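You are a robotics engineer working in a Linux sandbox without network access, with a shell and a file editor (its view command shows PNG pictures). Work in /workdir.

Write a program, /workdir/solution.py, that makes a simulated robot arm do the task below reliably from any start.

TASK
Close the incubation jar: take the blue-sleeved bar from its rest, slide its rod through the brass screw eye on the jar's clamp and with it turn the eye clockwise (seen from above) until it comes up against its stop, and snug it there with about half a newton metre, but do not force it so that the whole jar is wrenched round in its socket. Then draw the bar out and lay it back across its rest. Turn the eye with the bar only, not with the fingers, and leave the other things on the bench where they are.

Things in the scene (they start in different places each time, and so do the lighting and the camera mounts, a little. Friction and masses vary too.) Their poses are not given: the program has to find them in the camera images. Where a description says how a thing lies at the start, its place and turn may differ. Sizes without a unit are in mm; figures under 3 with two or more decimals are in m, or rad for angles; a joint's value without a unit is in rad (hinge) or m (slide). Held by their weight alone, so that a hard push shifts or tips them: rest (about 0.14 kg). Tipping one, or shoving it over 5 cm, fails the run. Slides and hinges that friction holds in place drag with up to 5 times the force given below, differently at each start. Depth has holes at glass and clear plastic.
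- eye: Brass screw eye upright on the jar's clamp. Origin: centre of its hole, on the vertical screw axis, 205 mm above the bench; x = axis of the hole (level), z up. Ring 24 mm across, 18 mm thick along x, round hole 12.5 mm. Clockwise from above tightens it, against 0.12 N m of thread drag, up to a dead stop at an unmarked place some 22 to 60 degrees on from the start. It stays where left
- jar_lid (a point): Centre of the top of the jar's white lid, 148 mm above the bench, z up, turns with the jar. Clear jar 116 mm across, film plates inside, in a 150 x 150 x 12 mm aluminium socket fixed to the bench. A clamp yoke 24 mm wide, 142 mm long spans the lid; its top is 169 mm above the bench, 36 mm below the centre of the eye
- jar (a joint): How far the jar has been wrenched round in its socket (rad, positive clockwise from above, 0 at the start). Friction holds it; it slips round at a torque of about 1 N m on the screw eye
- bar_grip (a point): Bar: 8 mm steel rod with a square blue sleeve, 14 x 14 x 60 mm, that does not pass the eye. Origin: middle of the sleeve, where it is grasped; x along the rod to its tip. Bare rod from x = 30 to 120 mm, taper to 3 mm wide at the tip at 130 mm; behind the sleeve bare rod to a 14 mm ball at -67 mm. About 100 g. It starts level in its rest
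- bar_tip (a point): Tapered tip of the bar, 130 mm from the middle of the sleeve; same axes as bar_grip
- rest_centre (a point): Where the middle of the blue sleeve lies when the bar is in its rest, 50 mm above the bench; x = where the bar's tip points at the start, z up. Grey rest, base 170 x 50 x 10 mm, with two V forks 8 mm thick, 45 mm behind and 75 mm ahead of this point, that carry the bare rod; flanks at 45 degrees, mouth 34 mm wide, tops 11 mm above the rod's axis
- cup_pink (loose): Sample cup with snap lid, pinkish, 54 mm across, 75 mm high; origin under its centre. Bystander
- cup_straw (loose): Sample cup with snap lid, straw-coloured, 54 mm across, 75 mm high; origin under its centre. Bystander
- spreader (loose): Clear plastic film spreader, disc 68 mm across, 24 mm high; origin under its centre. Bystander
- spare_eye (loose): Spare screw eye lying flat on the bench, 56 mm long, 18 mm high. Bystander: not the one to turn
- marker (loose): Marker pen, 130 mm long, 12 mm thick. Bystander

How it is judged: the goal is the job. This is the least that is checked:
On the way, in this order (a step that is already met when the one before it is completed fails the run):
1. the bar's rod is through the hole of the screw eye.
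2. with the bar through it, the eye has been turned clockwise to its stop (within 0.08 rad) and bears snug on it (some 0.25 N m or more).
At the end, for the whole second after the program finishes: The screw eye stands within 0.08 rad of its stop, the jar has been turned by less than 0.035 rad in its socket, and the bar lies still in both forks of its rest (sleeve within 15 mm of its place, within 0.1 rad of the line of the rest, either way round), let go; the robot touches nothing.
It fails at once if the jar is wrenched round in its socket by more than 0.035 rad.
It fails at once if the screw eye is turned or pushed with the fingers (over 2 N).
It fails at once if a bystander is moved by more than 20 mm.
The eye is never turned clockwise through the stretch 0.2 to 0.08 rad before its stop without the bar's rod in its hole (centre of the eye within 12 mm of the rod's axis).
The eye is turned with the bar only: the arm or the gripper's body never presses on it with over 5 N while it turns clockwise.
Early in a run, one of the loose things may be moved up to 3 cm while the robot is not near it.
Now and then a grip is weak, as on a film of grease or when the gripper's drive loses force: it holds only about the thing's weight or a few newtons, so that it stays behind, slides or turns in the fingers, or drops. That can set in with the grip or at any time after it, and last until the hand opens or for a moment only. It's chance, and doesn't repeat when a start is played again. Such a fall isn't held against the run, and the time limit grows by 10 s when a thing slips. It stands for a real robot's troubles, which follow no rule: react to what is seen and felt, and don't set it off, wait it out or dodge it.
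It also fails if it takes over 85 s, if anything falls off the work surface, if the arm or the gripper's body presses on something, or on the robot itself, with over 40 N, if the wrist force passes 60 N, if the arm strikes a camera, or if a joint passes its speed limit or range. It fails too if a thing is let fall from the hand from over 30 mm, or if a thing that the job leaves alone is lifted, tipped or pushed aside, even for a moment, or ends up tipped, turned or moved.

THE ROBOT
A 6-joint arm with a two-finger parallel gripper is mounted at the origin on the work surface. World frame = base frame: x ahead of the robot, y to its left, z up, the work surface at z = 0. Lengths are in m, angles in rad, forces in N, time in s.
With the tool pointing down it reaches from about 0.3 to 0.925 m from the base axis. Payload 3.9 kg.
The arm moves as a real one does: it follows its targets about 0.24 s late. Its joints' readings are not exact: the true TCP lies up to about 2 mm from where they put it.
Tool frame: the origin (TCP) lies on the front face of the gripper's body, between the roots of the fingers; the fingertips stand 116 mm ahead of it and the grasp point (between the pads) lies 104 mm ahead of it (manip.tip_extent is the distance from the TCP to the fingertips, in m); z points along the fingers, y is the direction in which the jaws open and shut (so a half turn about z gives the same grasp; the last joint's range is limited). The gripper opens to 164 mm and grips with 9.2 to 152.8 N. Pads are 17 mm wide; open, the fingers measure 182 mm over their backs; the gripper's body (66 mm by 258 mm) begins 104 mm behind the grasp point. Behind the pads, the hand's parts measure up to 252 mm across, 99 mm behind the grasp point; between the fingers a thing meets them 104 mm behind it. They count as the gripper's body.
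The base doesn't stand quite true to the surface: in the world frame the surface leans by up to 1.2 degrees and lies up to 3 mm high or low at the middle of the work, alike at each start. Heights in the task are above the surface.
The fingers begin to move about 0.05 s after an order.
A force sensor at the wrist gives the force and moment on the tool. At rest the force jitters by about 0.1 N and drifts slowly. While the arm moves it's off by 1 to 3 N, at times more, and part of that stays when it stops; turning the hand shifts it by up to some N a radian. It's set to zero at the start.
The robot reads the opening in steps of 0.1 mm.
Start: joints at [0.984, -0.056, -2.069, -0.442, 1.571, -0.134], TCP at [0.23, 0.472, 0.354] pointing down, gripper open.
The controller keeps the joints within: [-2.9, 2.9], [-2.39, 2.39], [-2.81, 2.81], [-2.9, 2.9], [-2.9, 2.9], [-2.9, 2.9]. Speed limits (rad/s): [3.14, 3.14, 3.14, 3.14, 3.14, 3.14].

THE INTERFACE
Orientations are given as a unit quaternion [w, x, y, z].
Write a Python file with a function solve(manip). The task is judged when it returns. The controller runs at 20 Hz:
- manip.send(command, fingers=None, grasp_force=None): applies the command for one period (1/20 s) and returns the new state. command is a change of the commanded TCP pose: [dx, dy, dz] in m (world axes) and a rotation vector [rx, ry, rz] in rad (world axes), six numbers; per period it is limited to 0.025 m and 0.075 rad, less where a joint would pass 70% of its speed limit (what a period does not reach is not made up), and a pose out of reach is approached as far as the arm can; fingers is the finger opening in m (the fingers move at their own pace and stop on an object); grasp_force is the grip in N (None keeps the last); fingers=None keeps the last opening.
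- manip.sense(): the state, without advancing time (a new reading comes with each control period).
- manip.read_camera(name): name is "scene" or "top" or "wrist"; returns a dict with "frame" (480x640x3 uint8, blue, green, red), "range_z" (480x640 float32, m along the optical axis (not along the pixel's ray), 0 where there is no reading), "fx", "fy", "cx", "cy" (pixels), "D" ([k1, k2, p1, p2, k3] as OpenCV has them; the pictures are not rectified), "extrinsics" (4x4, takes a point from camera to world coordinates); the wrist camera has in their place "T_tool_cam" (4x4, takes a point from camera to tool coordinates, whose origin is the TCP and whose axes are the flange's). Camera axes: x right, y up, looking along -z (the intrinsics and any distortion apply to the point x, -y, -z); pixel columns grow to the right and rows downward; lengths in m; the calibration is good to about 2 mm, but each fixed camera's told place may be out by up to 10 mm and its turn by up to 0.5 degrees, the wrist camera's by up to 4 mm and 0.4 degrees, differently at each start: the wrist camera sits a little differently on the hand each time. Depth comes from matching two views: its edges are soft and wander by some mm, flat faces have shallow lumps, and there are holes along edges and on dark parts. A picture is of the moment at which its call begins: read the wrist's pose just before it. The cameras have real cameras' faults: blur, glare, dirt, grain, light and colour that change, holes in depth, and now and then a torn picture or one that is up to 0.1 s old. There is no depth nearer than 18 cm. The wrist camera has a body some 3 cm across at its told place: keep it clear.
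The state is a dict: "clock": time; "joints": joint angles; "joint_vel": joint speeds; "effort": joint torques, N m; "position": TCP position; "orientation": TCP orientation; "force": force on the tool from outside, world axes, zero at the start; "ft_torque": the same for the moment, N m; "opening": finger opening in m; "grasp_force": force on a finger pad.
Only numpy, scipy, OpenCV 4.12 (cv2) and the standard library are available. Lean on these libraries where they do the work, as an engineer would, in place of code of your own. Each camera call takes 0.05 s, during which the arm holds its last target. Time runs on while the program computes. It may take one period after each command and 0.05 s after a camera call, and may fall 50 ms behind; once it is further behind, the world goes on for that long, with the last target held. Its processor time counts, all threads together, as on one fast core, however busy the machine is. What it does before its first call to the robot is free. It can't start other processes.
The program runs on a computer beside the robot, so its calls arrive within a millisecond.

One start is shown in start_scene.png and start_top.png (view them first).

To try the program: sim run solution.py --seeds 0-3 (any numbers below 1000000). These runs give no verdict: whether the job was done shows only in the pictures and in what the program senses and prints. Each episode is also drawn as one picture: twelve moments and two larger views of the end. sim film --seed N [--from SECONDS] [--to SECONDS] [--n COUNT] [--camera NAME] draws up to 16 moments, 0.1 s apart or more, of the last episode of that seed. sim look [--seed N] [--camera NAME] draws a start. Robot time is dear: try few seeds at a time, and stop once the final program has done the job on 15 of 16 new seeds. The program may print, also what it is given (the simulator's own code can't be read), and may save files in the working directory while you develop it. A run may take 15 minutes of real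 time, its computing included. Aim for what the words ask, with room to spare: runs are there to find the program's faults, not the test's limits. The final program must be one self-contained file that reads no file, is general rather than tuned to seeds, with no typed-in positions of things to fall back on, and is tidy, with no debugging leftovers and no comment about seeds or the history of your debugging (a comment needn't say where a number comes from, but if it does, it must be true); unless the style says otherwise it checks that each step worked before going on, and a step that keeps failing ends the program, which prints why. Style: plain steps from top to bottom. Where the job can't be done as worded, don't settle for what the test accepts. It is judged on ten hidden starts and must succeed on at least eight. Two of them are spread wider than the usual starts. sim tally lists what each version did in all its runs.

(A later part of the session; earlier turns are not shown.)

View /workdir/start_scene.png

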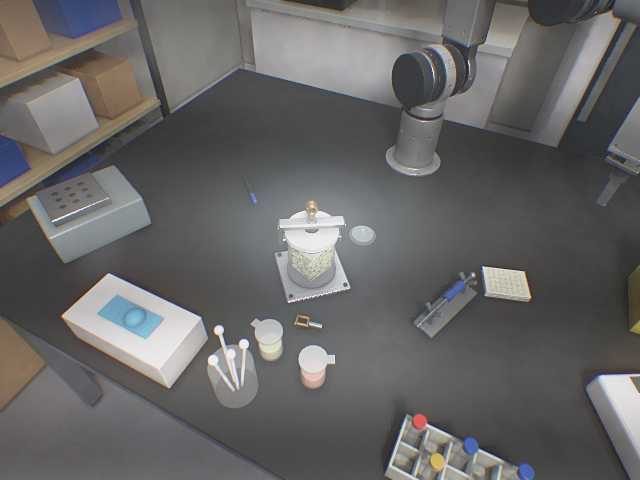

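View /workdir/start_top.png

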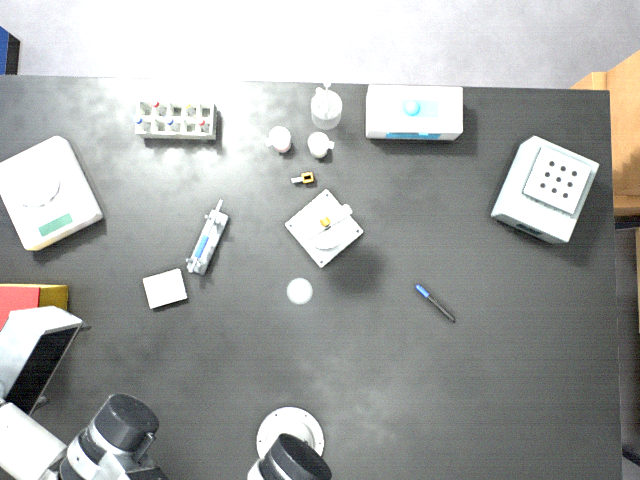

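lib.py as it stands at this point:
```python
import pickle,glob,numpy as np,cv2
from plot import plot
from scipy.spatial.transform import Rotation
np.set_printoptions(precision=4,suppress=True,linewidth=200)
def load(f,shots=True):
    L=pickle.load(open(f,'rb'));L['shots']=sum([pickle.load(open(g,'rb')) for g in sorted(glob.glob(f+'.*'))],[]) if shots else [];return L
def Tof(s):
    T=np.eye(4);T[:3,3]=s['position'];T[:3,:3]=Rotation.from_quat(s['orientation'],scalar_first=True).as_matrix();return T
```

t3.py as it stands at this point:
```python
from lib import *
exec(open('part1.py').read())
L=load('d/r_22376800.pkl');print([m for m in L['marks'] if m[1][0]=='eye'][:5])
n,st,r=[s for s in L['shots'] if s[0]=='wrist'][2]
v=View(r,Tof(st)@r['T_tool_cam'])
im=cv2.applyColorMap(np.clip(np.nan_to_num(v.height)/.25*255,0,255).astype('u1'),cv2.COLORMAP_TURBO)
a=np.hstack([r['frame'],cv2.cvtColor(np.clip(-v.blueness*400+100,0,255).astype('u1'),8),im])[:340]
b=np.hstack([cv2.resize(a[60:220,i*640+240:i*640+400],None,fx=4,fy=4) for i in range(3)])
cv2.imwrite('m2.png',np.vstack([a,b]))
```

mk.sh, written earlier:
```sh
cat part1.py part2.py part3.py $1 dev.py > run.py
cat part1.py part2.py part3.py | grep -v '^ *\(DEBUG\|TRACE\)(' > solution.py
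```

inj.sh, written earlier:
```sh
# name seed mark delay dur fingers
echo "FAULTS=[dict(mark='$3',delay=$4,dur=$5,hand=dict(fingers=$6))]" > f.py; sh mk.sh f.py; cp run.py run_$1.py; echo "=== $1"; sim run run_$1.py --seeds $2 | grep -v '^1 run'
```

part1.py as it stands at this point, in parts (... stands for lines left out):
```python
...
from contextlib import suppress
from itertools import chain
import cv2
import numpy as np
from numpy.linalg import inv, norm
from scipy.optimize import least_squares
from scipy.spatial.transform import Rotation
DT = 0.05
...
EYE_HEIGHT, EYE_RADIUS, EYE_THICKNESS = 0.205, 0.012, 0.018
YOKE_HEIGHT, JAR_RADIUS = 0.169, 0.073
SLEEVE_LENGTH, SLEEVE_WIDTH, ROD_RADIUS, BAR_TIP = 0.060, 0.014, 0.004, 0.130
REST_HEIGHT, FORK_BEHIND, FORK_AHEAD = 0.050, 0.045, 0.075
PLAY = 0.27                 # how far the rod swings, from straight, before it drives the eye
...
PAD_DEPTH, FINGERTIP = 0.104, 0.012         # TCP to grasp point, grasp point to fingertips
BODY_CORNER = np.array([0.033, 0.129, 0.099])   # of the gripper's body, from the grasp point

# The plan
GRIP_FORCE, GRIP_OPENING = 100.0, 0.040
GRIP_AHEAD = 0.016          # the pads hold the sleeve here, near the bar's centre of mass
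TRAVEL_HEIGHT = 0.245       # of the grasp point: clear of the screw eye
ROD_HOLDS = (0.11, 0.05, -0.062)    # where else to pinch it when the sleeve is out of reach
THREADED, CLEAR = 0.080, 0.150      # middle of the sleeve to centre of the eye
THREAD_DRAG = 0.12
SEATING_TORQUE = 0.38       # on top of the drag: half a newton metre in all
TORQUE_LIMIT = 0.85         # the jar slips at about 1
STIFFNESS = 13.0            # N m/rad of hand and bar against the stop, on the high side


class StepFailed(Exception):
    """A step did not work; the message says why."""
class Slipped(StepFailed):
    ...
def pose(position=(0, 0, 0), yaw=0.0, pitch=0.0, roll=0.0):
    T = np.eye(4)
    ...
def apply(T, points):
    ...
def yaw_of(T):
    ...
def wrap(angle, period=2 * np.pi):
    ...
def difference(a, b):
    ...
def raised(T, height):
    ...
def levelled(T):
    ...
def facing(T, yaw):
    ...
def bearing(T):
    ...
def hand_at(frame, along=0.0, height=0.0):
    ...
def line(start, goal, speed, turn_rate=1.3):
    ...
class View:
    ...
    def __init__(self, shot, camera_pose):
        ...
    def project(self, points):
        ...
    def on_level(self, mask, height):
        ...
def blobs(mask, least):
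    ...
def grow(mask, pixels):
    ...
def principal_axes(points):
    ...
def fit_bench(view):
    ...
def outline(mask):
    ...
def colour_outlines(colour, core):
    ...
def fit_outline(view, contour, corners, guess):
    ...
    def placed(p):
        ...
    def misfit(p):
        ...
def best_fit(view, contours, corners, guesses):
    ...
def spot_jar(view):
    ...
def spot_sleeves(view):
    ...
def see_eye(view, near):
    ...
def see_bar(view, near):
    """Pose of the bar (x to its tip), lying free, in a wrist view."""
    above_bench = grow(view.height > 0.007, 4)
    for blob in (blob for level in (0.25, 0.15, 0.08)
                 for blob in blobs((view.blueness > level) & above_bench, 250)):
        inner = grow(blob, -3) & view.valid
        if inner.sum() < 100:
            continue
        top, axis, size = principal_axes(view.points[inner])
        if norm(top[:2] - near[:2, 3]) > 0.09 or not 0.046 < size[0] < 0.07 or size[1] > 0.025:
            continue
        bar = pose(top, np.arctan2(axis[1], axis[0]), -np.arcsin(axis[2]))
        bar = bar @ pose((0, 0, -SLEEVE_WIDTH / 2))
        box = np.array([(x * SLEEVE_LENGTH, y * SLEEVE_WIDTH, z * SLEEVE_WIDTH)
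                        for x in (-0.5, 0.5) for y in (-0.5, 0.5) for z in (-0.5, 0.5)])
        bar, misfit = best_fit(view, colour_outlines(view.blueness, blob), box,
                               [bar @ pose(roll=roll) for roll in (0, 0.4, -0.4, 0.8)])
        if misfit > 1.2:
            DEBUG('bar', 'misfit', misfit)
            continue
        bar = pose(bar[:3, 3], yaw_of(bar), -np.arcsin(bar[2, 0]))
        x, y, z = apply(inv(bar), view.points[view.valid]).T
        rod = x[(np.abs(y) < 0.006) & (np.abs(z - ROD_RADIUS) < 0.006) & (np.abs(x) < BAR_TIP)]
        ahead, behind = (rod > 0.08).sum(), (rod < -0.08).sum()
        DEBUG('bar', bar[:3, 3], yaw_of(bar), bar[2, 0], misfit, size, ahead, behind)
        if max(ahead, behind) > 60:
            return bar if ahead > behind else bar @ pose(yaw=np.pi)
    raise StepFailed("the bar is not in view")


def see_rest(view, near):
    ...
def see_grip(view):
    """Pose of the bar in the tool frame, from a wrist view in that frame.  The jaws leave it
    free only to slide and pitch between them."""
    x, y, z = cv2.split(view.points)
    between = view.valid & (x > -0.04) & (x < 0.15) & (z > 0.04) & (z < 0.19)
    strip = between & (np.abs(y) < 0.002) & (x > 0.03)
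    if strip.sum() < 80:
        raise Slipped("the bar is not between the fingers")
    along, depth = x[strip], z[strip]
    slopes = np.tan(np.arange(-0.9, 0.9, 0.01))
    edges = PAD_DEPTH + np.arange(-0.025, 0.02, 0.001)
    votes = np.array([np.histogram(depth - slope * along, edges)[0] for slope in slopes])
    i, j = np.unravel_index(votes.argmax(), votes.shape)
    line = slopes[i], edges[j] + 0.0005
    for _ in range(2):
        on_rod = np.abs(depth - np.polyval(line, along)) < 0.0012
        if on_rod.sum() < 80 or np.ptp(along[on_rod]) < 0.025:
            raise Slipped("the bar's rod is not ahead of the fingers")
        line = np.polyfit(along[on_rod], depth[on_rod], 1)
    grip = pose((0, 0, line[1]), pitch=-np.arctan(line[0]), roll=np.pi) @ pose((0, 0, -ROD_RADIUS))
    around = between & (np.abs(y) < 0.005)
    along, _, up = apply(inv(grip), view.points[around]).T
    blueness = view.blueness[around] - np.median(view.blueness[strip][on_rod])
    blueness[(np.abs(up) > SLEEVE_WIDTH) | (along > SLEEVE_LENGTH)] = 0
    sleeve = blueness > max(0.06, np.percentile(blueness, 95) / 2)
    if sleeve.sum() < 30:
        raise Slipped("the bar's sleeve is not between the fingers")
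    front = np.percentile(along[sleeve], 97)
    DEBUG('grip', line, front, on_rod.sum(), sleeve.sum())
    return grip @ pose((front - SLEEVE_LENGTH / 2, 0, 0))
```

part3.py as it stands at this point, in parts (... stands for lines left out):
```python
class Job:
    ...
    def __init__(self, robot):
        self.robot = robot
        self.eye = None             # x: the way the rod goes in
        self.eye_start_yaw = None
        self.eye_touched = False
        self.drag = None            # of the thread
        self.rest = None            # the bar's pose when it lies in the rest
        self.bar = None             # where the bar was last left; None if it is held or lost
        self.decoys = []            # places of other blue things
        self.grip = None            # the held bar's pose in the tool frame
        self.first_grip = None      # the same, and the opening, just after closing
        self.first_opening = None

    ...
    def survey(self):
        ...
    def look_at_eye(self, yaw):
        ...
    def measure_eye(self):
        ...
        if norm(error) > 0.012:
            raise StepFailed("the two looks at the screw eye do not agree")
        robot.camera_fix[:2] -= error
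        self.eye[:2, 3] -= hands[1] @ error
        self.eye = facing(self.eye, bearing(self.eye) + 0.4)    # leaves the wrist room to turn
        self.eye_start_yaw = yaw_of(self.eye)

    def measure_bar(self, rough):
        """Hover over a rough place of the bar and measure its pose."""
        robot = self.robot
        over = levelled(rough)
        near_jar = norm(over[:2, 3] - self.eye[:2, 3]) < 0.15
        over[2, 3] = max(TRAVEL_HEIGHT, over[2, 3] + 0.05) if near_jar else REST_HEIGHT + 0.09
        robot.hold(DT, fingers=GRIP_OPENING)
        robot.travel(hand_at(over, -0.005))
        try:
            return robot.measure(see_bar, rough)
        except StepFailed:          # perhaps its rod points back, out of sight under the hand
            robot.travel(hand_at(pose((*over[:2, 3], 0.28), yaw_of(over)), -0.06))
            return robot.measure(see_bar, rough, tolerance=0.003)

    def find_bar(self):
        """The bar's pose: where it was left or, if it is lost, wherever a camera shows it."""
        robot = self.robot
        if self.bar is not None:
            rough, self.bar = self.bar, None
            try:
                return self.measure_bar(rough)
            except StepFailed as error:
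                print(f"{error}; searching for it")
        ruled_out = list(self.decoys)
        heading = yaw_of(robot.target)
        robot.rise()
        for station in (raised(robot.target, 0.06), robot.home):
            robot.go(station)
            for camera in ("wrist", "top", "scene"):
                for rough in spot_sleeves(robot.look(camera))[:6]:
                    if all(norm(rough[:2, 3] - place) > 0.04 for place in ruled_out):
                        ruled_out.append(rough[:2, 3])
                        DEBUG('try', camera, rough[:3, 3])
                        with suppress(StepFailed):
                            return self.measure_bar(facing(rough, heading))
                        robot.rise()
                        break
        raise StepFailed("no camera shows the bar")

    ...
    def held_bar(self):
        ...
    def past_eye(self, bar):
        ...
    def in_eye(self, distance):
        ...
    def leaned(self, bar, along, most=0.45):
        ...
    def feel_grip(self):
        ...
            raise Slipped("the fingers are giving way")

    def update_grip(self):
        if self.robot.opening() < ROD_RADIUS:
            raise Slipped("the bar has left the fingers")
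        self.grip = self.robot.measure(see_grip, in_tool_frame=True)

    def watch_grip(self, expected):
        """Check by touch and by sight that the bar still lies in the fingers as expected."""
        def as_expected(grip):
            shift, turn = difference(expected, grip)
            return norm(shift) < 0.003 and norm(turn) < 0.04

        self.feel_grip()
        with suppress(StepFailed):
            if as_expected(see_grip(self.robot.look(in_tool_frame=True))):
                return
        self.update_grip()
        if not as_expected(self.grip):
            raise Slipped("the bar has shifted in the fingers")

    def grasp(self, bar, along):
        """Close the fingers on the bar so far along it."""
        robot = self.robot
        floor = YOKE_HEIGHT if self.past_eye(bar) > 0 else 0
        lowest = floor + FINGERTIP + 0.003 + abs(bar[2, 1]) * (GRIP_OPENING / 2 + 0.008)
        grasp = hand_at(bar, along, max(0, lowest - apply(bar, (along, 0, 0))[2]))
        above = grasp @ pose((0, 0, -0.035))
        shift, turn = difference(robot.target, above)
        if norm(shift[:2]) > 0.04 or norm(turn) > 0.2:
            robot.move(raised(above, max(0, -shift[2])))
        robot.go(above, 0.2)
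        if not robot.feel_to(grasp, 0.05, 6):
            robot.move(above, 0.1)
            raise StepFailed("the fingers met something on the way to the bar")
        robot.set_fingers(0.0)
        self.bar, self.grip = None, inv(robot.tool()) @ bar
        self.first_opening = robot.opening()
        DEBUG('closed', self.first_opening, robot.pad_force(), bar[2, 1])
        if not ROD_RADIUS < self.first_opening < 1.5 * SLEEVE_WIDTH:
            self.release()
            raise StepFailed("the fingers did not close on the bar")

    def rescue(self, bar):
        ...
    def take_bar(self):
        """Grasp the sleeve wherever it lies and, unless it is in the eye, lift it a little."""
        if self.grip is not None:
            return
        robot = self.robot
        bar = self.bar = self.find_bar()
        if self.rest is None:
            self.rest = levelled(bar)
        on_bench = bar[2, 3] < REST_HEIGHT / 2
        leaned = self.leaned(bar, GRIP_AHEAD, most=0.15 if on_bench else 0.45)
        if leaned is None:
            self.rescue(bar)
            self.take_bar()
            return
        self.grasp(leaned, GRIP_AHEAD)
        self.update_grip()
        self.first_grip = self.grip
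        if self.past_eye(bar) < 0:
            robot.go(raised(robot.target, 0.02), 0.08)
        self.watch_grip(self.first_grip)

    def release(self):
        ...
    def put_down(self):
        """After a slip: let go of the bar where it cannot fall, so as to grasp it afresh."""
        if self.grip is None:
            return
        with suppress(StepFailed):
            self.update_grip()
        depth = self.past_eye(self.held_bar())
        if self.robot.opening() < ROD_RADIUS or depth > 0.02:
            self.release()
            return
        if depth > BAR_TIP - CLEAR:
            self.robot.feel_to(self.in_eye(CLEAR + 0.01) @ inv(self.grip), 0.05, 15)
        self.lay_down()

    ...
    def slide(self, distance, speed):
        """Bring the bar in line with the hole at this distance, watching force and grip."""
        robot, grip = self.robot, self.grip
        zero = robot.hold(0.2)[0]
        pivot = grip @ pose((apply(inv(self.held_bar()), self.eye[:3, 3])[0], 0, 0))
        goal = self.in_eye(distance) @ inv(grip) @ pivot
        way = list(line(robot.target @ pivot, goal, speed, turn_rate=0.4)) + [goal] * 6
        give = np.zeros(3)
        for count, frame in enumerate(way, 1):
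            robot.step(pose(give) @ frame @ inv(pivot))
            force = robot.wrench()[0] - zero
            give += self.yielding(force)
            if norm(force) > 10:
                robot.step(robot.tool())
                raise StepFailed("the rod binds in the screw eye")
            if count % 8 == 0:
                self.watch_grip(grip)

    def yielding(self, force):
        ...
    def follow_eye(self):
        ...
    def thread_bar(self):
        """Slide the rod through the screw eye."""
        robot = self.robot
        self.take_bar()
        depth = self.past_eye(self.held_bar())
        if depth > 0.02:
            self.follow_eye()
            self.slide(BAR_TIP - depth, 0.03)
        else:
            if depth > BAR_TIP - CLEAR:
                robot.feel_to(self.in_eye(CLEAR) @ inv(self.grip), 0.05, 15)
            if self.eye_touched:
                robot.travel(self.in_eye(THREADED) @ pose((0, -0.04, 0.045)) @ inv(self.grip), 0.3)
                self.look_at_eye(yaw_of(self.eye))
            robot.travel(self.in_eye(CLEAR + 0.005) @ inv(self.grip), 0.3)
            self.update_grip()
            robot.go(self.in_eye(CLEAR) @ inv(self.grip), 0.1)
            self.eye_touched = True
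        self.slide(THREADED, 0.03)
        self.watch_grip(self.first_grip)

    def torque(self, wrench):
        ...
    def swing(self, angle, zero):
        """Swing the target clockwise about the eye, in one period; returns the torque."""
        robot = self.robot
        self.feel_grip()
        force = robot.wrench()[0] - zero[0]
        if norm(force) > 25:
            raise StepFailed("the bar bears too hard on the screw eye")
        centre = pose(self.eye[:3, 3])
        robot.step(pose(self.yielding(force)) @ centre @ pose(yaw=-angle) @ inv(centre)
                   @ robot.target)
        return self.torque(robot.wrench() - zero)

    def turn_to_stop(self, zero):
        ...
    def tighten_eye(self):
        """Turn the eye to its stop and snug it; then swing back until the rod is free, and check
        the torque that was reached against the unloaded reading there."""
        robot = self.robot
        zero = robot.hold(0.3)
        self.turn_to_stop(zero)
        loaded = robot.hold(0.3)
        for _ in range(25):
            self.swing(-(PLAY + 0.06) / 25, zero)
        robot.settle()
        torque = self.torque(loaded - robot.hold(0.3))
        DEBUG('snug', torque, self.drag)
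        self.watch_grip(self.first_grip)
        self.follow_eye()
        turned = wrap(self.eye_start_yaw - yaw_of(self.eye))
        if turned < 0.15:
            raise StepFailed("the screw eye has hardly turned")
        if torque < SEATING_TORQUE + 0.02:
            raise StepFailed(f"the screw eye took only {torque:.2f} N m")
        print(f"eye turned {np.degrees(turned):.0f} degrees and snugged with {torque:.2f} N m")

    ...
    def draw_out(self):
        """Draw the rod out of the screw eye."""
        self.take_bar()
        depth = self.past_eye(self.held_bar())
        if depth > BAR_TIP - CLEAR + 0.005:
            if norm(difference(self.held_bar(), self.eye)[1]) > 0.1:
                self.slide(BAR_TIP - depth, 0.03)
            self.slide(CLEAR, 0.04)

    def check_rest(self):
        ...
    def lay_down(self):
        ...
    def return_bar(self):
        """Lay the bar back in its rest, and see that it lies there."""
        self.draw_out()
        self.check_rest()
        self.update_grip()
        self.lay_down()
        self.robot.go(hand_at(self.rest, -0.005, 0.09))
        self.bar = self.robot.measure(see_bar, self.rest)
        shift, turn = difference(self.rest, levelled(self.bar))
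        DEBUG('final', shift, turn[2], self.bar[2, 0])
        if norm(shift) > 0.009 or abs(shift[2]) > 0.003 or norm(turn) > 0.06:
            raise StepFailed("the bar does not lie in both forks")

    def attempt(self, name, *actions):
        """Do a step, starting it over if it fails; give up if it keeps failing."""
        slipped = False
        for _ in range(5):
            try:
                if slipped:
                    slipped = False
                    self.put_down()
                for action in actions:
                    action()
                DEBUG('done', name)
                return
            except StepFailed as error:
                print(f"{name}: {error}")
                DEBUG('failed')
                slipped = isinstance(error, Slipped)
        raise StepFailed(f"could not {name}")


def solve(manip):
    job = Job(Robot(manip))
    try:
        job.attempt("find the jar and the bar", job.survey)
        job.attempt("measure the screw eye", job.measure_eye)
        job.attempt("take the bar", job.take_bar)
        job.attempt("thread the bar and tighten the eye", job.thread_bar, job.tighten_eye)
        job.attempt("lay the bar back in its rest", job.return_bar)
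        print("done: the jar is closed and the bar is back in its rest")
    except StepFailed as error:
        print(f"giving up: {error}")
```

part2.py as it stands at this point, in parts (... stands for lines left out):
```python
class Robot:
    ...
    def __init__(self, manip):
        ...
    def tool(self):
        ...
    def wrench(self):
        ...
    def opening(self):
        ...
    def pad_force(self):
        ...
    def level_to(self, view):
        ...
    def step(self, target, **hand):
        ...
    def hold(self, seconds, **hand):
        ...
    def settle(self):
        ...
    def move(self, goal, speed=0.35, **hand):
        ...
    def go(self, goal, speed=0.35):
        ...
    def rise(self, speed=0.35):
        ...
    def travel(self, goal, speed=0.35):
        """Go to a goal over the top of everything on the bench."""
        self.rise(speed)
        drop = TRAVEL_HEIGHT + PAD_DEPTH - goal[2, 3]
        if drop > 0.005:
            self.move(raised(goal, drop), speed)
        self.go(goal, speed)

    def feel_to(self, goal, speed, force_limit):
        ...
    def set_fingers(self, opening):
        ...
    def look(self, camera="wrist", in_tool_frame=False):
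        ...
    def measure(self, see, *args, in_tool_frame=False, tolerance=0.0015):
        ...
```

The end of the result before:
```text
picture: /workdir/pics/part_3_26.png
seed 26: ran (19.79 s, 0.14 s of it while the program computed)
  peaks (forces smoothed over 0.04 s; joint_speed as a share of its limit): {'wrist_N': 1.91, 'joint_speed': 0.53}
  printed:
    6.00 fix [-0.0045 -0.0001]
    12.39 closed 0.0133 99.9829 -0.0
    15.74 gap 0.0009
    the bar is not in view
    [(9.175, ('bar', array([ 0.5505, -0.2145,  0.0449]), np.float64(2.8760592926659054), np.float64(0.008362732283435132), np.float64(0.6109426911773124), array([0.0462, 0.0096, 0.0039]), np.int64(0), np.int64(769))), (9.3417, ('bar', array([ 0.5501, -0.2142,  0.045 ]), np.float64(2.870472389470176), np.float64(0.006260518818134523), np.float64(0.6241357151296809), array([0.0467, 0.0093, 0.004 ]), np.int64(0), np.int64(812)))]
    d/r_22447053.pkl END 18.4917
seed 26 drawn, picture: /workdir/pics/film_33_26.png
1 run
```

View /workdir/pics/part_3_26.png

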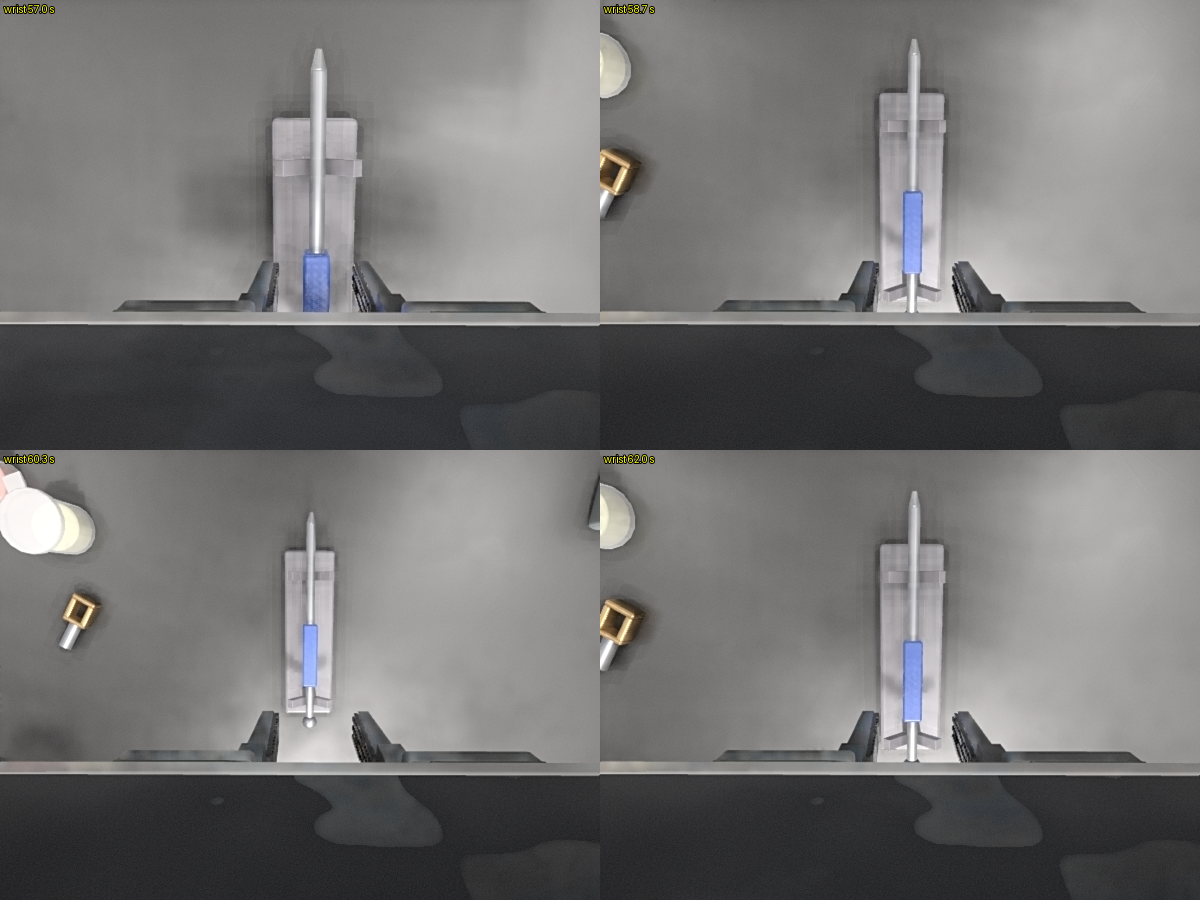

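```bash
cd /workdir; cat > t3.py <<'E'
from lib import *
exec(open('part1.py').read())
L=load('d/r_22447053.pkl');L2=load('d/r_22411259.pkl');rows=[]
for n,st,r in ([s for s in L['shots'] if s[0]=='wrist'][-1],[s for s in L2['shots'] if 35.5<s[1]['clock']][0]):
  v=View(r,Tof(st)@r['T_tool_cam'])
  im=cv2.applyColorMap(np.clip(np.nan_to_num(v.height)/.25*255+20,0,255).astype('u1'),cv2.COLORMAP_TURBO);im[~v.valid]=0
  rows.append(np.hstack([r['frame'],cv2.cvtColor(np.clip(v.blueness*400+60,0,255).astype('u1'),8),im])[:380])
cv2.imwrite('m2.png',np.vstack(rows))
E
python3 t3.py
```

View /workdir/m2.png

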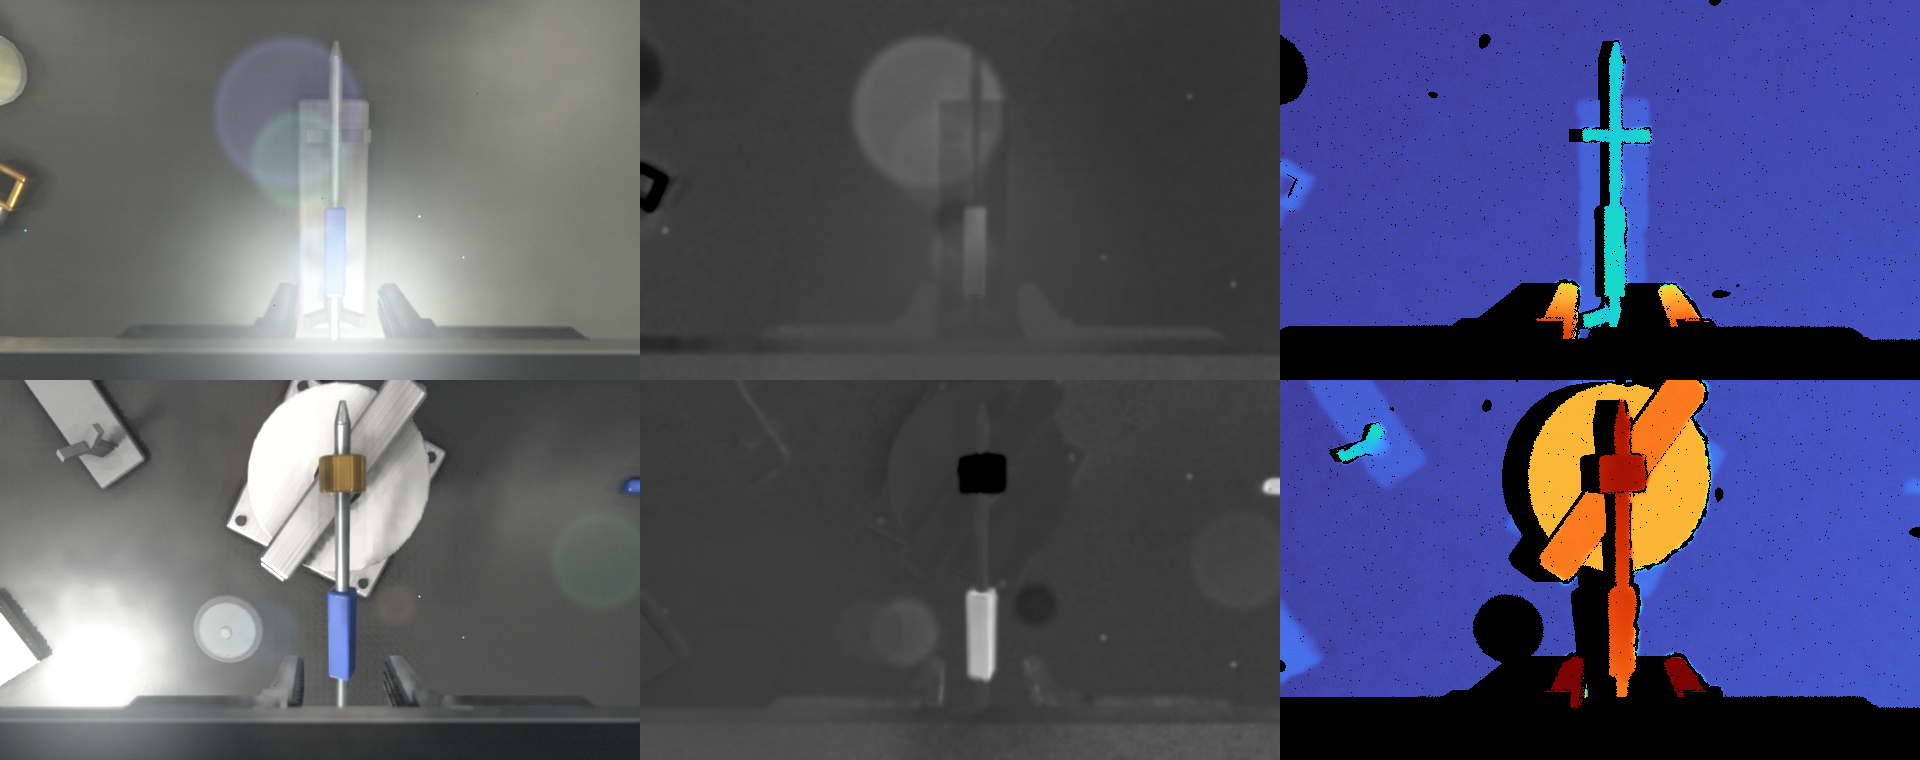

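```bash
cd /workdir; python3 - <<'E'
s=open('part1.py').read()
a=s.index("    above_bench = grow");b=s.index("        if misfit > 1.2:")
s=s[:a]+'''    above_bench = grow(view.height > 0.007, 4)
    # Contrast with the surroundings survives glare and lens flare better than colour itself.
    blueness = cv2.morphologyEx(view.blueness, cv2.MORPH_TOPHAT, np.ones((45, 45)))
    box = np.array([(x * SLEEVE_LENGTH, y * SLEEVE_WIDTH, z * SLEEVE_WIDTH)
                    for x in (-0.5, 0.5) for y in (-0.5, 0.5) for z in (-0.5, 0.5)])
    for blob in (blob for level in (0.25, 0.15, 0.08, 0.04)
                 for blob in blobs((blueness > level) & above_bench, 250)[:5]):
        inner = grow(blob, -3) & view.valid
        if inner.sum() < 100:
            continue
        top, axis, size = principal_axes(view.points[inner])
        if norm(top[:2] - near[:2, 3]) > 0.09 or not 0.04 < size[0] < 0.07 or size[1] > 0.025:
            continue
        bar = pose(top, np.arctan2(axis[1], axis[0]), -np.arcsin(axis[2]))
        bar = bar @ pose((0, 0, -SLEEVE_WIDTH / 2))
        bar, misfit = best_fit(view, colour_outlines(blueness, blob), box,
                               [bar @ pose(roll=roll) for roll in (0, 0.4, -0.4, 0.8)])
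'''+s[b:]
a=s.index("    around = between &")
s=s[:a]+'''    # The sleeve's front end is where the top of the bar steps down to the rod.
    along, _, up = apply(inv(grip), view.points[between & (np.abs(y) < 0.003) & (x < 0.05)]).T
    order = np.argsort(along)
    on_sleeve = (up > ROD_RADIUS + 0.0015) & (up < SLEEVE_WIDTH)
    score = np.cumsum(np.where(on_sleeve, 1, -1 * (np.abs(up) < SLEEVE_WIDTH))[order])
    if not score.size or score.max() < 15:
        raise Slipped("the bar's sleeve is not between the fingers")
    front = along[order[score.argmax()]]
    DEBUG('grip', line, front, on_rod.sum(), score.max())
    return grip @ pose((front - SLEEVE_LENGTH / 2, 0, 0))

'''
s=s.replace("    line = slopes[i]","    top = slopes[i]").replace("np.polyval(line,","np.polyval(top,").replace("        line = np.polyfit","        top = np.polyfit").replace("line[1]","top[1]").replace("line[0]","top[0]").replace("'grip', line","'grip', top")
open('part1.py','w').write(s)
E
cat > t6.py <<'E'
from lib import *
import time,sys
exec(open('part1.py').read())
out=[]
def DEBUG(*a):out.append(a)
for f in sorted(glob.glob('d/r_*.pkl')):
    L=load(f)
    if 'n' not in L:continue
    W=[s for s in L['shots'] if s[0]=='wrist'];fix=[a[1] for t,a in L['marks'] if a[0]=='fix']
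    if not fix:continue
    n,st,r=W[0];B=fit_bench(View(r,Tof(st)@r['T_tool_cam']));X=pose((*-fix[0],0));G=[];Bs=[];near=None
    for t,a in L['marks']:
        if a[0]=='grip':
            n,st,r=[w for w in W if w[1]['clock']<t-.02][-1]
            try:see_grip(View(r,X@r['T_tool_cam']));G.append((out[-1][2],a[2],out[-1][4],out[-1][1][0]))
            except StepFailed as e:print(t,e)
        if a[0]=='bar' and not isinstance(a[1],str) and a[4]<1.3:
            n,st,r=[w for w in W if w[1]['clock']<t-.02][-1];near=pose(a[1])
            try:b=see_bar(View(r,inv(B)@Tof(st)@X@r['T_tool_cam']),near);Bs.append((norm(b[:3,3]-a[1])*1e3,out[-1][4]))
            except StepFailed as e:print(t,e)
    G=np.array(G);print(f,len(G),'front',G[:,0].min().round(4),G[:,0].max().round(4),'old',G[:,1].min().round(4),G[:,1].max().round(4),'n',G[:,2].min(),'pitch',np.ptp(G[:,3]).round(3),'bar',np.max(Bs,0))
    if '47053' in f:
        for n,st,r in W[-5:]:
            t0=time.time();see_bar(View(r,inv(B)@Tof(st)@X@r['T_tool_cam']),near);print(out[-1],time.time()-t0)
E
python3 t6.py
```

```text
d/r_22366293.pkl 23 front 0.0138 0.0151 old 0.0141 0.0146 n 246.0 pitch 0.013 bar [0.1901 0.4262]
d/r_22366355.pkl 24 front 0.014 0.015 old 0.0143 0.0149 n 500.0 pitch 0.007 bar [3.7158 0.7265]
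d/r_22379059.pkl 23 front 0.0142 0.0153 old 0.0144 0.0152 n 307.0 pitch 0.008 bar [0.1651 0.3612]
d/r_22379278.pkl 23 front 0.0129 0.0146 old 0.014 0.0144 n 448.0 pitch 0.01 bar [0.384  0.3623]
d/r_22379312.pkl 23 front 0.0142 0.0153 old 0.0146 0.015 n 420.0 pitch 0.008 bar [0.6048 0.4069]
d/r_22388174.pkl 14 front 0.0135 0.0141 old 0.0138 0.0143 n 471.0 pitch 0.009 bar [0.034  0.4337]
22.8 the bar is not in view
22.8 the bar is not in view
22.85 the bar is not in view
22.95 the bar is not in view
22.95 the bar is not in view
22.95 the bar is not in view
23.2 the bar is not in view
23.2 the bar is not in view
23.2 the bar is not in view
32.05 the bar is not in view
32.05 the bar is not in view
32.1 the bar is not in view
32.2 the bar is not in view
32.2 the bar is not in view
32.2 the bar is not in view
32.35 the bar is not in view
32.35 the bar is not in view
32.35 the bar is not in view
32.5 the bar is not in view
32.5 the bar is not in view
32.55 the bar is not in view
32.65 the bar is not in view
32.65 the bar is not in view
32.65 the bar is not in view
d/r_22394707.pkl 3 front 0.0138 0.0146 old 0.0142 0.0144 n 384.0 pitch 0.003 bar [0.6323 0.4219]
33.075 the bar's sleeve is not between the fingers
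d/r_22411259.pkl 31 front 0.0106 0.0146 old 0.0113 0.0144 n 203.0 pitch 0.324 bar [1.3599 0.7918]
d/r_22421845.pkl 3 front 0.0138 0.0138 old 0.014 0.0143 n 319.0 pitch 0.004 bar [0.327  0.3634]
d/r_22428088.pkl 32 front 0.0124 0.0141 old 0.0121 0.0143 n 245.0 pitch 0.027 bar [0.5661 0.9602]
d/r_22435733.pkl 23 front 0.013 0.0142 old 0.0141 0.0146 n 286.0 pitch 0.014 bar [0.1803 0.3385]
d/r_22435819.pkl 23 front 0.0149 0.0159 old 0.0151 0.0157 n 416.0 pitch 0.015 bar [0.1752 0.5776]
d/r_22436128.pkl 23 front 0.0133 0.0146 old 0.0142 0.0149 n 457.0 pitch 0.017 bar [0.3132 0.4342]
d/r_22436426.pkl 23 front 0.0141 0.0152 old 0.0147 0.0151 n 412.0 pitch 0.016 bar [0.1653 0.4619]
d/r_22440653.pkl 23 front 0.0139 0.0149 old 0.0143 0.0147 n 392.0 pitch 0.019 bar [0.1626 0.3354]
d/r_22440811.pkl 23 front 0.0124 0.0134 old 0.0129 0.0137 n 320.0 pitch 0.006 bar [0.3156 0.6204]
d/r_22440966.pkl 23 front 0.0126 0.0137 old 0.0132 0.0137 n 399.0 pitch 0.01 bar [0.2179 0.4726]
d/r_22447053.pkl 5 front 0.0122 0.0129 old 0.0133 0.0134 n 433.0 pitch 0.009 bar [1.9392 0.7893]
Traceback (most recent call last):
  File "/workdir/t6.py", line 24, in <module>
    t0=time.time();see_bar(View(r,inv(B)@Tof(st)@X@r['T_tool_cam']),near);print(out[-1],time.time()-t0)
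                   ~~~~~~~^^^^^^^^^^^^^^^^^^^^^^^^^^^^^^^^^^^^^^^^^^^^^^^
  File "<string>", line 313, in see_bar
StepFailed: the bar is not in view
```

```bash
cd /workdir; cat > t7.py <<'E'
from lib import *
exec(open('part1.py').read())
def DEBUG(*a):print('  ',*a)
tiles=[];oo=outline
def outline(m):
    c=oo(m);a=cv2.resize(cv2.cvtColor(np.clip(v.blueness*900+60,0,255).astype('u1'),8)[170:330,290:380],None,fx=3,fy=3,interpolation=0)
    cv2.polylines(a,[((c-[290,170])*3+1).astype('i4')],True,(0,0,255));tiles.append(a);return c
for f in('d/r_22447053.pkl','d/r_22366355.pkl'):
    L=load(f);W=[s for s in L['shots'] if s[0]=='wrist'];fix=[a[1] for t,a in L['marks'] if a[0]=='fix']
    n,st,r=W[0];B=fit_bench(View(r,Tof(st)@r['T_tool_cam']));X=pose((*-fix[0],0))
    print([a[1] for t,a in L['marks'] if a[0]=='bar']);near=pose([a[1] for t,a in L['marks'] if a[0]=='bar'][0])
    for n,st,r in W[-2:]:
        v=View(r,inv(B)@Tof(st)@X@r['T_tool_cam'])
        try:see_bar(v,near)
        except StepFailed as e:print(e)
cv2.imwrite('m.png',np.hstack(tiles[:4]+tiles[-3:]))
E
python3 t7.py
```

View /workdir/m.png

```text
[array([ 0.5505, -0.2145,  0.0449]), array([ 0.5501, -0.2142,  0.045 ])]
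the bar is not in view
the bar is not in view
[array([ 0.5236, -0.0657,  0.0468]), array([ 0.523 , -0.0655,  0.0468]), array([ 0.524 , -0.0659,  0.0468]), array([ 0.5268, -0.0666,  0.0468]), array([ 0.5246, -0.0663,  0.0466])]
   bar [ 0.5232 -0.0658  0.0468] 3.004099924856432 0.01567588663059386 0.5796531484855122 [0.0438 0.0113 0.0069] 0 874
   bar [ 0.5228 -0.0659  0.0468] 3.023231916399681 0.01748244049946491 0.7218017260530003 [0.0522 0.0113 0.0052] 0 800
```

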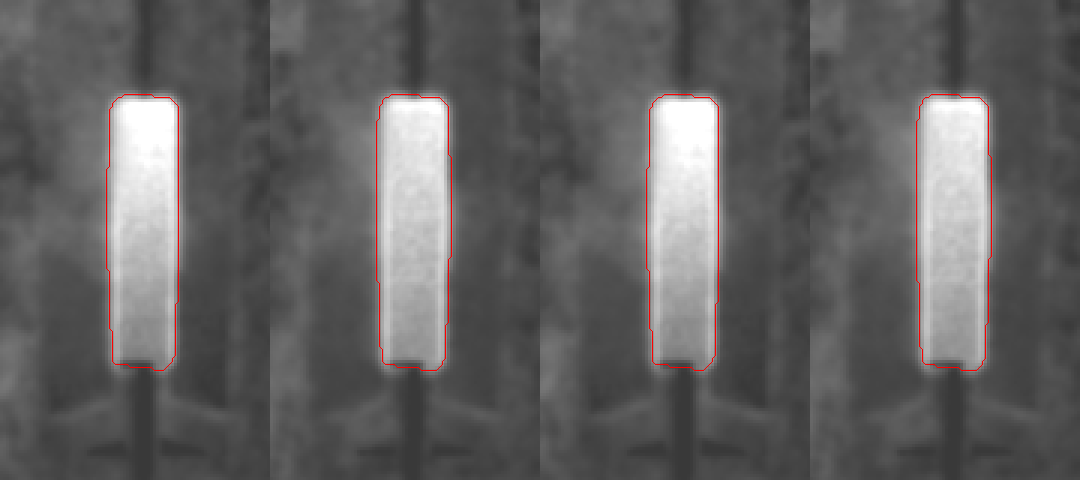

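```bash
cd /workdir; cat > t8.py <<'E'
from lib import *
exec(open('part1.py').read())
L=load('d/r_22447053.pkl');W=[s for s in L['shots'] if s[0]=='wrist'];n,st,r=W[0];B=fit_bench(View(r,Tof(st)@r['T_tool_cam']))
n,st,r=W[-1];v=View(r,inv(B)@Tof(st)@r['T_tool_cam']);b=cv2.morphologyEx(v.blueness, cv2.MORPH_TOPHAT, np.ones((45, 45)))
print(b[200:305:8,320:352:3].round(2));print(r['frame'][200:305:12,335])
for level in(.08,.06,.04,.03):
  for bl in blobs((b>level)&grow(v.height>.007,4),250):
    i=grow(bl,-3)&v.valid
    if i.sum()>50:print(level,bl.sum(),principal_axes(v.points[i]))
E
python3 t8.py
```

```text
[[0.   0.01 0.01 0.02 0.01 0.01 0.01 0.01 0.01 0.01 0.  ]
 [0.   0.   0.04 0.06 0.07 0.07 0.09 0.09 0.07 0.02 0.  ]
 [0.   0.02 0.07 0.09 0.1  0.11 0.12 0.12 0.1  0.03 0.  ]
 [0.01 0.04 0.08 0.09 0.09 0.1  0.11 0.11 0.09 0.03 0.  ]
 [0.01 0.04 0.07 0.08 0.09 0.1  0.1  0.1  0.08 0.02 0.  ]
 [0.01 0.04 0.08 0.08 0.08 0.08 0.08 0.09 0.07 0.02 0.01]
 [0.01 0.04 0.07 0.07 0.08 0.07 0.07 0.07 0.06 0.03 0.02]
 [0.02 0.04 0.06 0.06 0.06 0.06 0.06 0.06 0.05 0.03 0.02]
 [0.01 0.03 0.05 0.05 0.05 0.05 0.05 0.05 0.05 0.02 0.01]
 [0.01 0.03 0.05 0.04 0.04 0.04 0.04 0.04 0.04 0.   0.  ]
 [0.01 0.02 0.04 0.03 0.03 0.03 0.03 0.03 0.03 0.   0.  ]
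 [0.01 0.03 0.04 0.04 0.04 0.04 0.03 0.04 0.03 0.   0.  ]
 [0.01 0.02 0.03 0.02 0.01 0.01 0.02 0.03 0.02 0.   0.  ]
 [0.   0.01 0.01 0.01 0.   0.   0.01 0.01 0.   0.   0.  ]]
[[212 219 214]
 [225 194 180]
 [237 208 192]
 [246 221 200]
 [252 231 212]
 [255 237 223]
 [255 242 230]
 [255 248 237]
 [255 255 249]]
0.08 612 (array([ 0.564 , -0.2186,  0.0519], dtype=float32), array([-0.9595,  0.2817, -0.0005]), array([0.0188, 0.0072, 0.0029]))
0.06 1002 (array([ 0.5603, -0.217 ,  0.0517], dtype=float32), array([-0.9538,  0.3006,  0.0033]), array([0.0282, 0.0091, 0.0041]))
0.06 330 (array([0.6417, 0.0064, 0.0085], dtype=float32), array([-0.893 ,  0.35  ,  0.2828]), array([0.0234, 0.0116, 0.0078]))
0.04 1473 (array([ 0.5558, -0.2158,  0.0515], dtype=float32), array([-0.9589,  0.2837,  0.0046]), array([0.0386, 0.0109, 0.0064]))
0.04 373 (array([0.641 , 0.0059, 0.0095], dtype=float32), array([-0.8826,  0.3613,  0.3007]), array([0.0237, 0.012 , 0.0076]))
0.03 1997 (array([ 0.5507, -0.2142,  0.0514], dtype=float32), array([-0.9579,  0.2863,  0.0203]), array([0.0529, 0.014 , 0.0101]))
0.03 397 (array([0.6414, 0.0054, 0.0097], dtype=float32), array([-0.8849,  0.3923,  0.2511]), array([0.0243, 0.0131, 0.0077]))
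0.03 388 (array([ 0.6149, -0.2402,  0.0406], dtype=float32), array([-0.1966,  0.0685, -0.9781]), array([0.0455, 0.0096, 0.006 ]))
```

```bash
cd /workdir; python3 - <<'E'
s=open('part1.py').read()
s=s.replace("(0.25, 0.15, 0.08, 0.04)","(0.25, 0.15, 0.08, 0.05, 0.03)")
s=s.replace("SEATING_TORQUE =","HANGS_SAFELY = 0.028        # with its tip so far past the eye's centre, the bar can be let go\nSEATING_TORQUE =") if 0 else s
s=s.replace("THREAD_DRAG =","HANGS_SAFELY = 0.028        # with its tip so far past the eye's centre, the bar can be let go\nTHREAD_DRAG =")
open('part1.py','w').write(s)
s=open('part3.py').read()
a=s.index("    def measure_bar");b=s.index("    def find_bar")
s=s[:a]+'''    def measure_bar(self, rough):
        """Hover over a rough place of the bar and measure its pose.  If glare or the hand hides
        part of it, look from further back and then from the side."""
        robot = self.robot
        near_jar = norm(rough[:2, 3] - self.eye[:2, 3]) < 0.15
        height = max(TRAVEL_HEIGHT, rough[2, 3] + 0.05) if near_jar else REST_HEIGHT + 0.09
        under = pose((*rough[:2, 3], 0), yaw_of(rough))
        robot.hold(DT, fingers=GRIP_OPENING)
        for viewpoint in ((-0.005, 0, height), (-0.06, 0, 0.28), (-0.04, 0.07, 0.26)):
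            robot.travel(hand_at(under @ pose(viewpoint)))
            with suppress(StepFailed):
                return robot.measure(see_bar, rough, tolerance=0.002)
        raise StepFailed("the bar is not in view")

'''+s[b:]
s=s.replace('''    def watch_grip(self, expected):
        """Check by touch and by sight that''','''    def watch_grip(self, expected):
        """Check by sight that''')
s=s.replace("        self.feel_grip()\n        with suppress","        with suppress")
s=s.replace("    def grasp(self",'''    def check_grip(self):
        """Check by touch and by sight that the bar is held as it was grasped."""
        self.feel_grip()
        self.watch_grip(self.first_grip)

    def grasp(self''')
s=s.replace('''        if self.rest is None:
            self.rest = levelled(bar)
''','''        untouched = self.rest is None
        if untouched:
            self.rest = levelled(bar)
''')
s=s.replace('''        if self.past_eye(bar) < 0:
            robot.go(raised(robot.target, 0.02), 0.08)
        self.watch_grip(self.first_grip)
''','''        if untouched:               # the close look in the fingers is the more exact
            self.rest = levelled(self.held_bar())
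        if self.past_eye(bar) < 0:
            robot.go(raised(robot.target, 0.02), 0.08)
        self.check_grip()
''')
s=s.replace("or depth > 0.02:","or depth > HANGS_SAFELY:").replace("        if depth > 0.02:\n            self.follow_eye()","        if depth > EYE_THICKNESS / 2:\n            self.follow_eye()")
s=s.replace('''            if count % 8 == 0:
                self.watch_grip(grip)
''','''            if self.past_eye(self.held_bar()) > HANGS_SAFELY + 0.012:
                self.feel_grip()
            if count % 8 == 0:
                self.watch_grip(grip)
''')
s=s.replace("        self.slide(THREADED, 0.03)\n        self.watch_grip(self.first_grip)","        self.slide(THREADED, 0.03)\n        self.check_grip()")
s=s.replace("        self.watch_grip(self.first_grip)\n        self.follow_eye()","        self.follow_eye()")
s=s.replace('''        if depth > BAR_TIP - CLEAR + 0.005:
            if norm''','''        if depth > BAR_TIP - CLEAR + 0.005:
            self.check_grip()
            if norm''')
s=s.replace('''        self.check_rest()
        self.update_grip()
        self.lay_down()
        self.robot.go(hand_at(self.rest, -0.005, 0.09))
        self.bar = self.robot.measure(see_bar, self.rest)
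''','''        if self.bar_fell:
            self.check_rest()
        self.lay_down()
        try:
            self.bar = self.measure_bar(self.rest)
        except StepFailed:
            print("the bar was laid in its rest, but no picture shows how it lies")
            return
''')
s=s.replace("        self.decoys = [] ","        self.bar_fell = False\n        self.decoys = [] ")
s=s.replace("        ruled_out = list(self.decoys)\n","        self.bar_fell = True\n        ruled_out = list(self.decoys)\n")
s=s.replace('''            raise StepFailed("the bar does not lie in both forks")''','''            self.bar_fell = True
            raise StepFailed("the bar does not lie in both forks")''')
s=s.replace('''forks")

    def attempt''','''forks")
        print("the bar lies in its rest")

    def attempt''').replace('''        print("done: the jar is closed and the bar is back in its rest")
''','')
open('part3.py','w').write(s)
s=open('part2.py').read()
s=s.replace('''        """Go to a goal over the top of everything on the bench."""
        self.rise(speed)
        drop = TRAVEL_HEIGHT + PAD_DEPTH - goal[2, 3]
        if drop > 0.005:
            self.move(raised(goal, drop), speed)
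''','''        """Go to a goal, over the top of everything on the bench unless it is close by."""
        shift, turn = difference(self.target, goal)
        if norm(shift[:2]) > 0.04 or abs(turn[2]) > 0.1:
            self.rise(speed)
            drop = TRAVEL_HEIGHT + PAD_DEPTH - goal[2, 3]
            if drop > 0.005:
                self.move(raised(goal, drop), speed)
''')
open('part2.py','w').write(s)
E
grep -n "travel(" part3.py; sed -n '/def lay_down/,/def return_bar/p;/def thread_bar/,/def torque/p' part3.py
```

```text
51:            robot.travel(hand_at(over, -0.08, 0.04))
79:            robot.travel(hand_at(under @ pose(viewpoint)))
292:                robot.travel(self.in_eye(THREADED) @ pose((0, -0.04, 0.045)) @ inv(self.grip), 0.3)
294:            robot.travel(self.in_eye(CLEAR + 0.005) @ inv(self.grip), 0.3)
382:        self.robot.travel(beside @ inv(self.grip), 0.3)
398:            robot.travel(raised(above, 0.01) @ inv(self.grip), 0.3)
    def thread_bar(self):
        """Slide the rod through the screw eye."""
        robot = self.robot
        self.take_bar()
        depth = self.past_eye(self.held_bar())
        if depth > EYE_THICKNESS / 2:
            self.follow_eye()
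            self.slide(BAR_TIP - depth, 0.03)
        else:
            if depth > BAR_TIP - CLEAR:
                robot.feel_to(self.in_eye(CLEAR) @ inv(self.grip), 0.05, 15)
            if self.eye_touched:
                robot.travel(self.in_eye(THREADED) @ pose((0, -0.04, 0.045)) @ inv(self.grip), 0.3)
                self.look_at_eye(yaw_of(self.eye))
            robot.travel(self.in_eye(CLEAR + 0.005) @ inv(self.grip), 0.3)
            self.update_grip()
            robot.go(self.in_eye(CLEAR) @ inv(self.grip), 0.1)
            self.eye_touched = True
        self.slide(THREADED, 0.03)
        self.check_grip()

    def torque(self, wrench):
    def lay_down(self):
        """Lower the bar into the forks of its rest and let go."""
        robot = self.robot
        place = self.leaned(self.rest, along=apply(inv(self.grip), (0, 0, PAD_DEPTH))[0])
        if place is None:
            raise StepFailed("the jar leaves the hand no room at the rest")
        above = raised(place, 0.02)
        if norm(difference(self.held_bar(), above)[0]) > 0.025:
            robot.travel(raised(above, 0.01) @ inv(self.grip), 0.3)
        with suppress(StepFailed):
            self.update_grip()
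        if robot.opening() < ROD_RADIUS:
            raise Slipped("the bar has left the fingers")
        robot.go(above @ inv(self.grip), 0.1)
        robot.feel_to(place @ inv(self.grip), 0.025, 4)
        DEBUG('gap', self.held_bar()[2, 3] - self.rest[2, 3])
        self.release()

    def return_bar(self):
```

```bash
cd /workdir; python3 - <<'E'
s=open('part3.py').read()
a=s.index("        above = raised(place, 0.02)");b=s.index("        DEBUG('gap'")
s=s[:a]+'''        if norm(difference(self.held_bar(), place)[0]) > 0.04:
            robot.travel(raised(place, TRAVEL_HEIGHT - REST_HEIGHT) @ inv(self.grip), 0.3)
        with suppress(StepFailed):      # unseen in the fingers, it goes all the way down by feel
            self.update_grip()
            robot.go(raised(place, 0.02) @ inv(self.grip), 0.2)
            self.update_grip()
        if robot.opening() < ROD_RADIUS:
            raise Slipped("the bar has left the fingers")
        robot.feel_to(place @ inv(self.grip), 0.04, 4)
'''+s[b:]
open('part3.py','w').write(s)
s=open('part2.py').read()
s=s.replace('''        shift, turn = difference(self.target, goal)
        if norm(shift[:2]) > 0.04''','''        pads = pose((0, 0, PAD_DEPTH))
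        shift, turn = difference(self.target @ pads, goal @ pads)
        if norm(shift[:2]) > 0.04''')
open('part2.py','w').write(s)
E
sh mk.sh; sim run run.py --seeds 26 | grep -v 'done find\|done meas'; sh inj.sh A 20 'done take' 1.75 0.4 0.03;  sh inj.sh E 25 'done thread' 4.6 0.4 0.03; sh inj.sh C 27 'closed' 0.35 1.0 0.0146
```

```text
seed 26: ran (49.03 s, 0.28 s of it while the program computed)
  peaks (forces smoothed over 0.04 s; joint_speed as a share of its limit): {'wrist_N': 3.65, 'joint_speed': 0.53}
  printed:
    6.00 fix [-0.0045 -0.0001]
    12.37 closed 0.0133 99.9446 -0.0
    13.57 done take the bar
    34.92 snug 0.5021 0.1373
    eye turned 40 degrees and snugged with 0.50 N m
    35.12 done thread the bar and tighten the eye
    45.02 gap 0.001
    47.67 final [ 0.0007 -0.001  -0.0008] -0.0017 -0.0135
    the bar lies in its rest
    47.67 done lay the bar back in its rest
    d/r_22465284.pkl END 47.675
seed 26 drawn, picture: /workdir/pics/film_34_26.png
1 run
=== A
seed 20: ran (91.51 s, 0.21 s of it while the program computed)
  peaks (forces smoothed over 0.04 s; joint_speed as a share of its limit): {'wrist_N': 6.58, 'joint_speed': 0.46}
  printed:
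    0.20 done find the jar and the bar
    6.55 fix [-0.0014  0.0005]
    6.55 done measure the screw eye
    12.55 closed 0.0133 99.9745 -0.0
    13.75 done take the bar
    15.50 INJECT {'mark': 'done take', 'delay': 1.75, 'dur': 0.4, 'hand': {'fingers': 0.03}, 't': 15.5}
    thread the bar and tighten the eye: the bar has left the fingers
    17.95 failed
    20.55 try top [ 0.4662 -0.0191  0.0201]
    26.70 closed 0.0144 99.9941 0.0
    thread the bar and tighten the eye: the bar has shifted in the fingers
    36.95 failed
    the bar is not in view; searching for it
    44.79 try wrist [ 0.2634 -0.2533  0.0138]
    50.79 closed 0.0127 99.9976 -0.0
    76.69 snug 0.4923 0.2049
    eye turned 58 degrees and snugged with 0.49 N m
    76.89 done thread the bar and tighten the eye
    82.84 rest [-0.0047  0.0025  0.    ] -0.0614
    87.54 gap 0.0011
    90.09 final [-0.0013  0.     -0.0004] -0.018 0.0048
    the bar lies in its rest
    90.09 done lay the bar back in its rest
    d/r_22472961.pkl END 90.0917
seed 20 drawn, picture: /workdir/pics/film_35_20.png
=== E
seed 25: ran (75.15 s, 0.1 s of it while the program computed)
  peaks (forces smoothed over 0.04 s; joint_speed as a share of its limit): {'wrist_N': 3.63, 'joint_speed': 0.43}
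  printed:
    0.20 done find the jar and the bar
    6.60 fix [-0.0024 -0.0023]
    6.60 done measure the screw eye
    12.30 closed 0.0133 99.9866 -0.0
    13.55 done take the bar
    31.80 snug 0.4744 0.1097
    eye turned 28 degrees and snugged with 0.47 N m
    32.00 done thread the bar and tighten the eye
    36.60 INJECT {'mark': 'done thread', 'delay': 4.6, 'dur': 0.4, 'hand': {'fingers': 0.03}, 't': 36.6}
    lay the bar back in its rest: the bar has left the fingers
    37.75 failed
    40.25 try wrist [ 0.5556 -0.0973  0.0117]
    46.55 closed 0.0085 98.2517 0.0
    55.30 gap 0.0012
    62.70 closed 0.0133 99.9993 0.0
    66.45 rest [ 0.0031 -0.0045  0.    ] 0.0013
    71.20 gap 0.0011
    73.75 final [ 0.0001 -0.0011 -0.0004] 0.0039 -0.0015
    the bar lies in its rest
    73.75 done lay the bar back in its rest
    d/r_22477917.pkl END 73.75
seed 25 drawn, picture: /workdir/pics/film_36_25.png
=== C
seed 27: ran (55.84 s, 0.19 s of it while the program computed)
  peaks (forces smoothed over 0.04 s; joint_speed as a share of its limit): {'wrist_N': 4.03, 'joint_speed': 0.42}
  printed:
    0.20 done find the jar and the bar
    6.48 fix [-0.0003  0.0034]
    6.48 done measure the screw eye
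    12.18 closed 0.0133 100.0002 -0.0
    12.53 INJECT {'mark': 'closed', 'delay': 0.35, 'dur': 1.0, 'hand': {'fingers': 0.0146}, 't': 12.5333}
    take the bar: the fingers are giving way
    13.33 failed
    take the bar: the bar has left the fingers
    14.68 failed
    17.98 try wrist [0.5671 0.1765 0.0601]
    22.78 closed 0.0133 99.9989 0.0
    24.03 done take the bar
    41.73 snug 0.4883 0.1266
    eye turned 26 degrees and snugged with 0.49 N m
    41.93 done thread the bar and tighten the eye
    47.18 rest [ 0.0009 -0.0026  0.    ] 0.001
    51.93 gap 0.0011
    54.43 final [ 0.0007 -0.0013  0.0005] -0.006 -0.0028
    the bar lies in its rest
    54.43 done lay the bar back in its rest
    d/r_22481886.pkl END 54.4333
seed 27 drawn, picture: /workdir/pics/film_37_27.png
```

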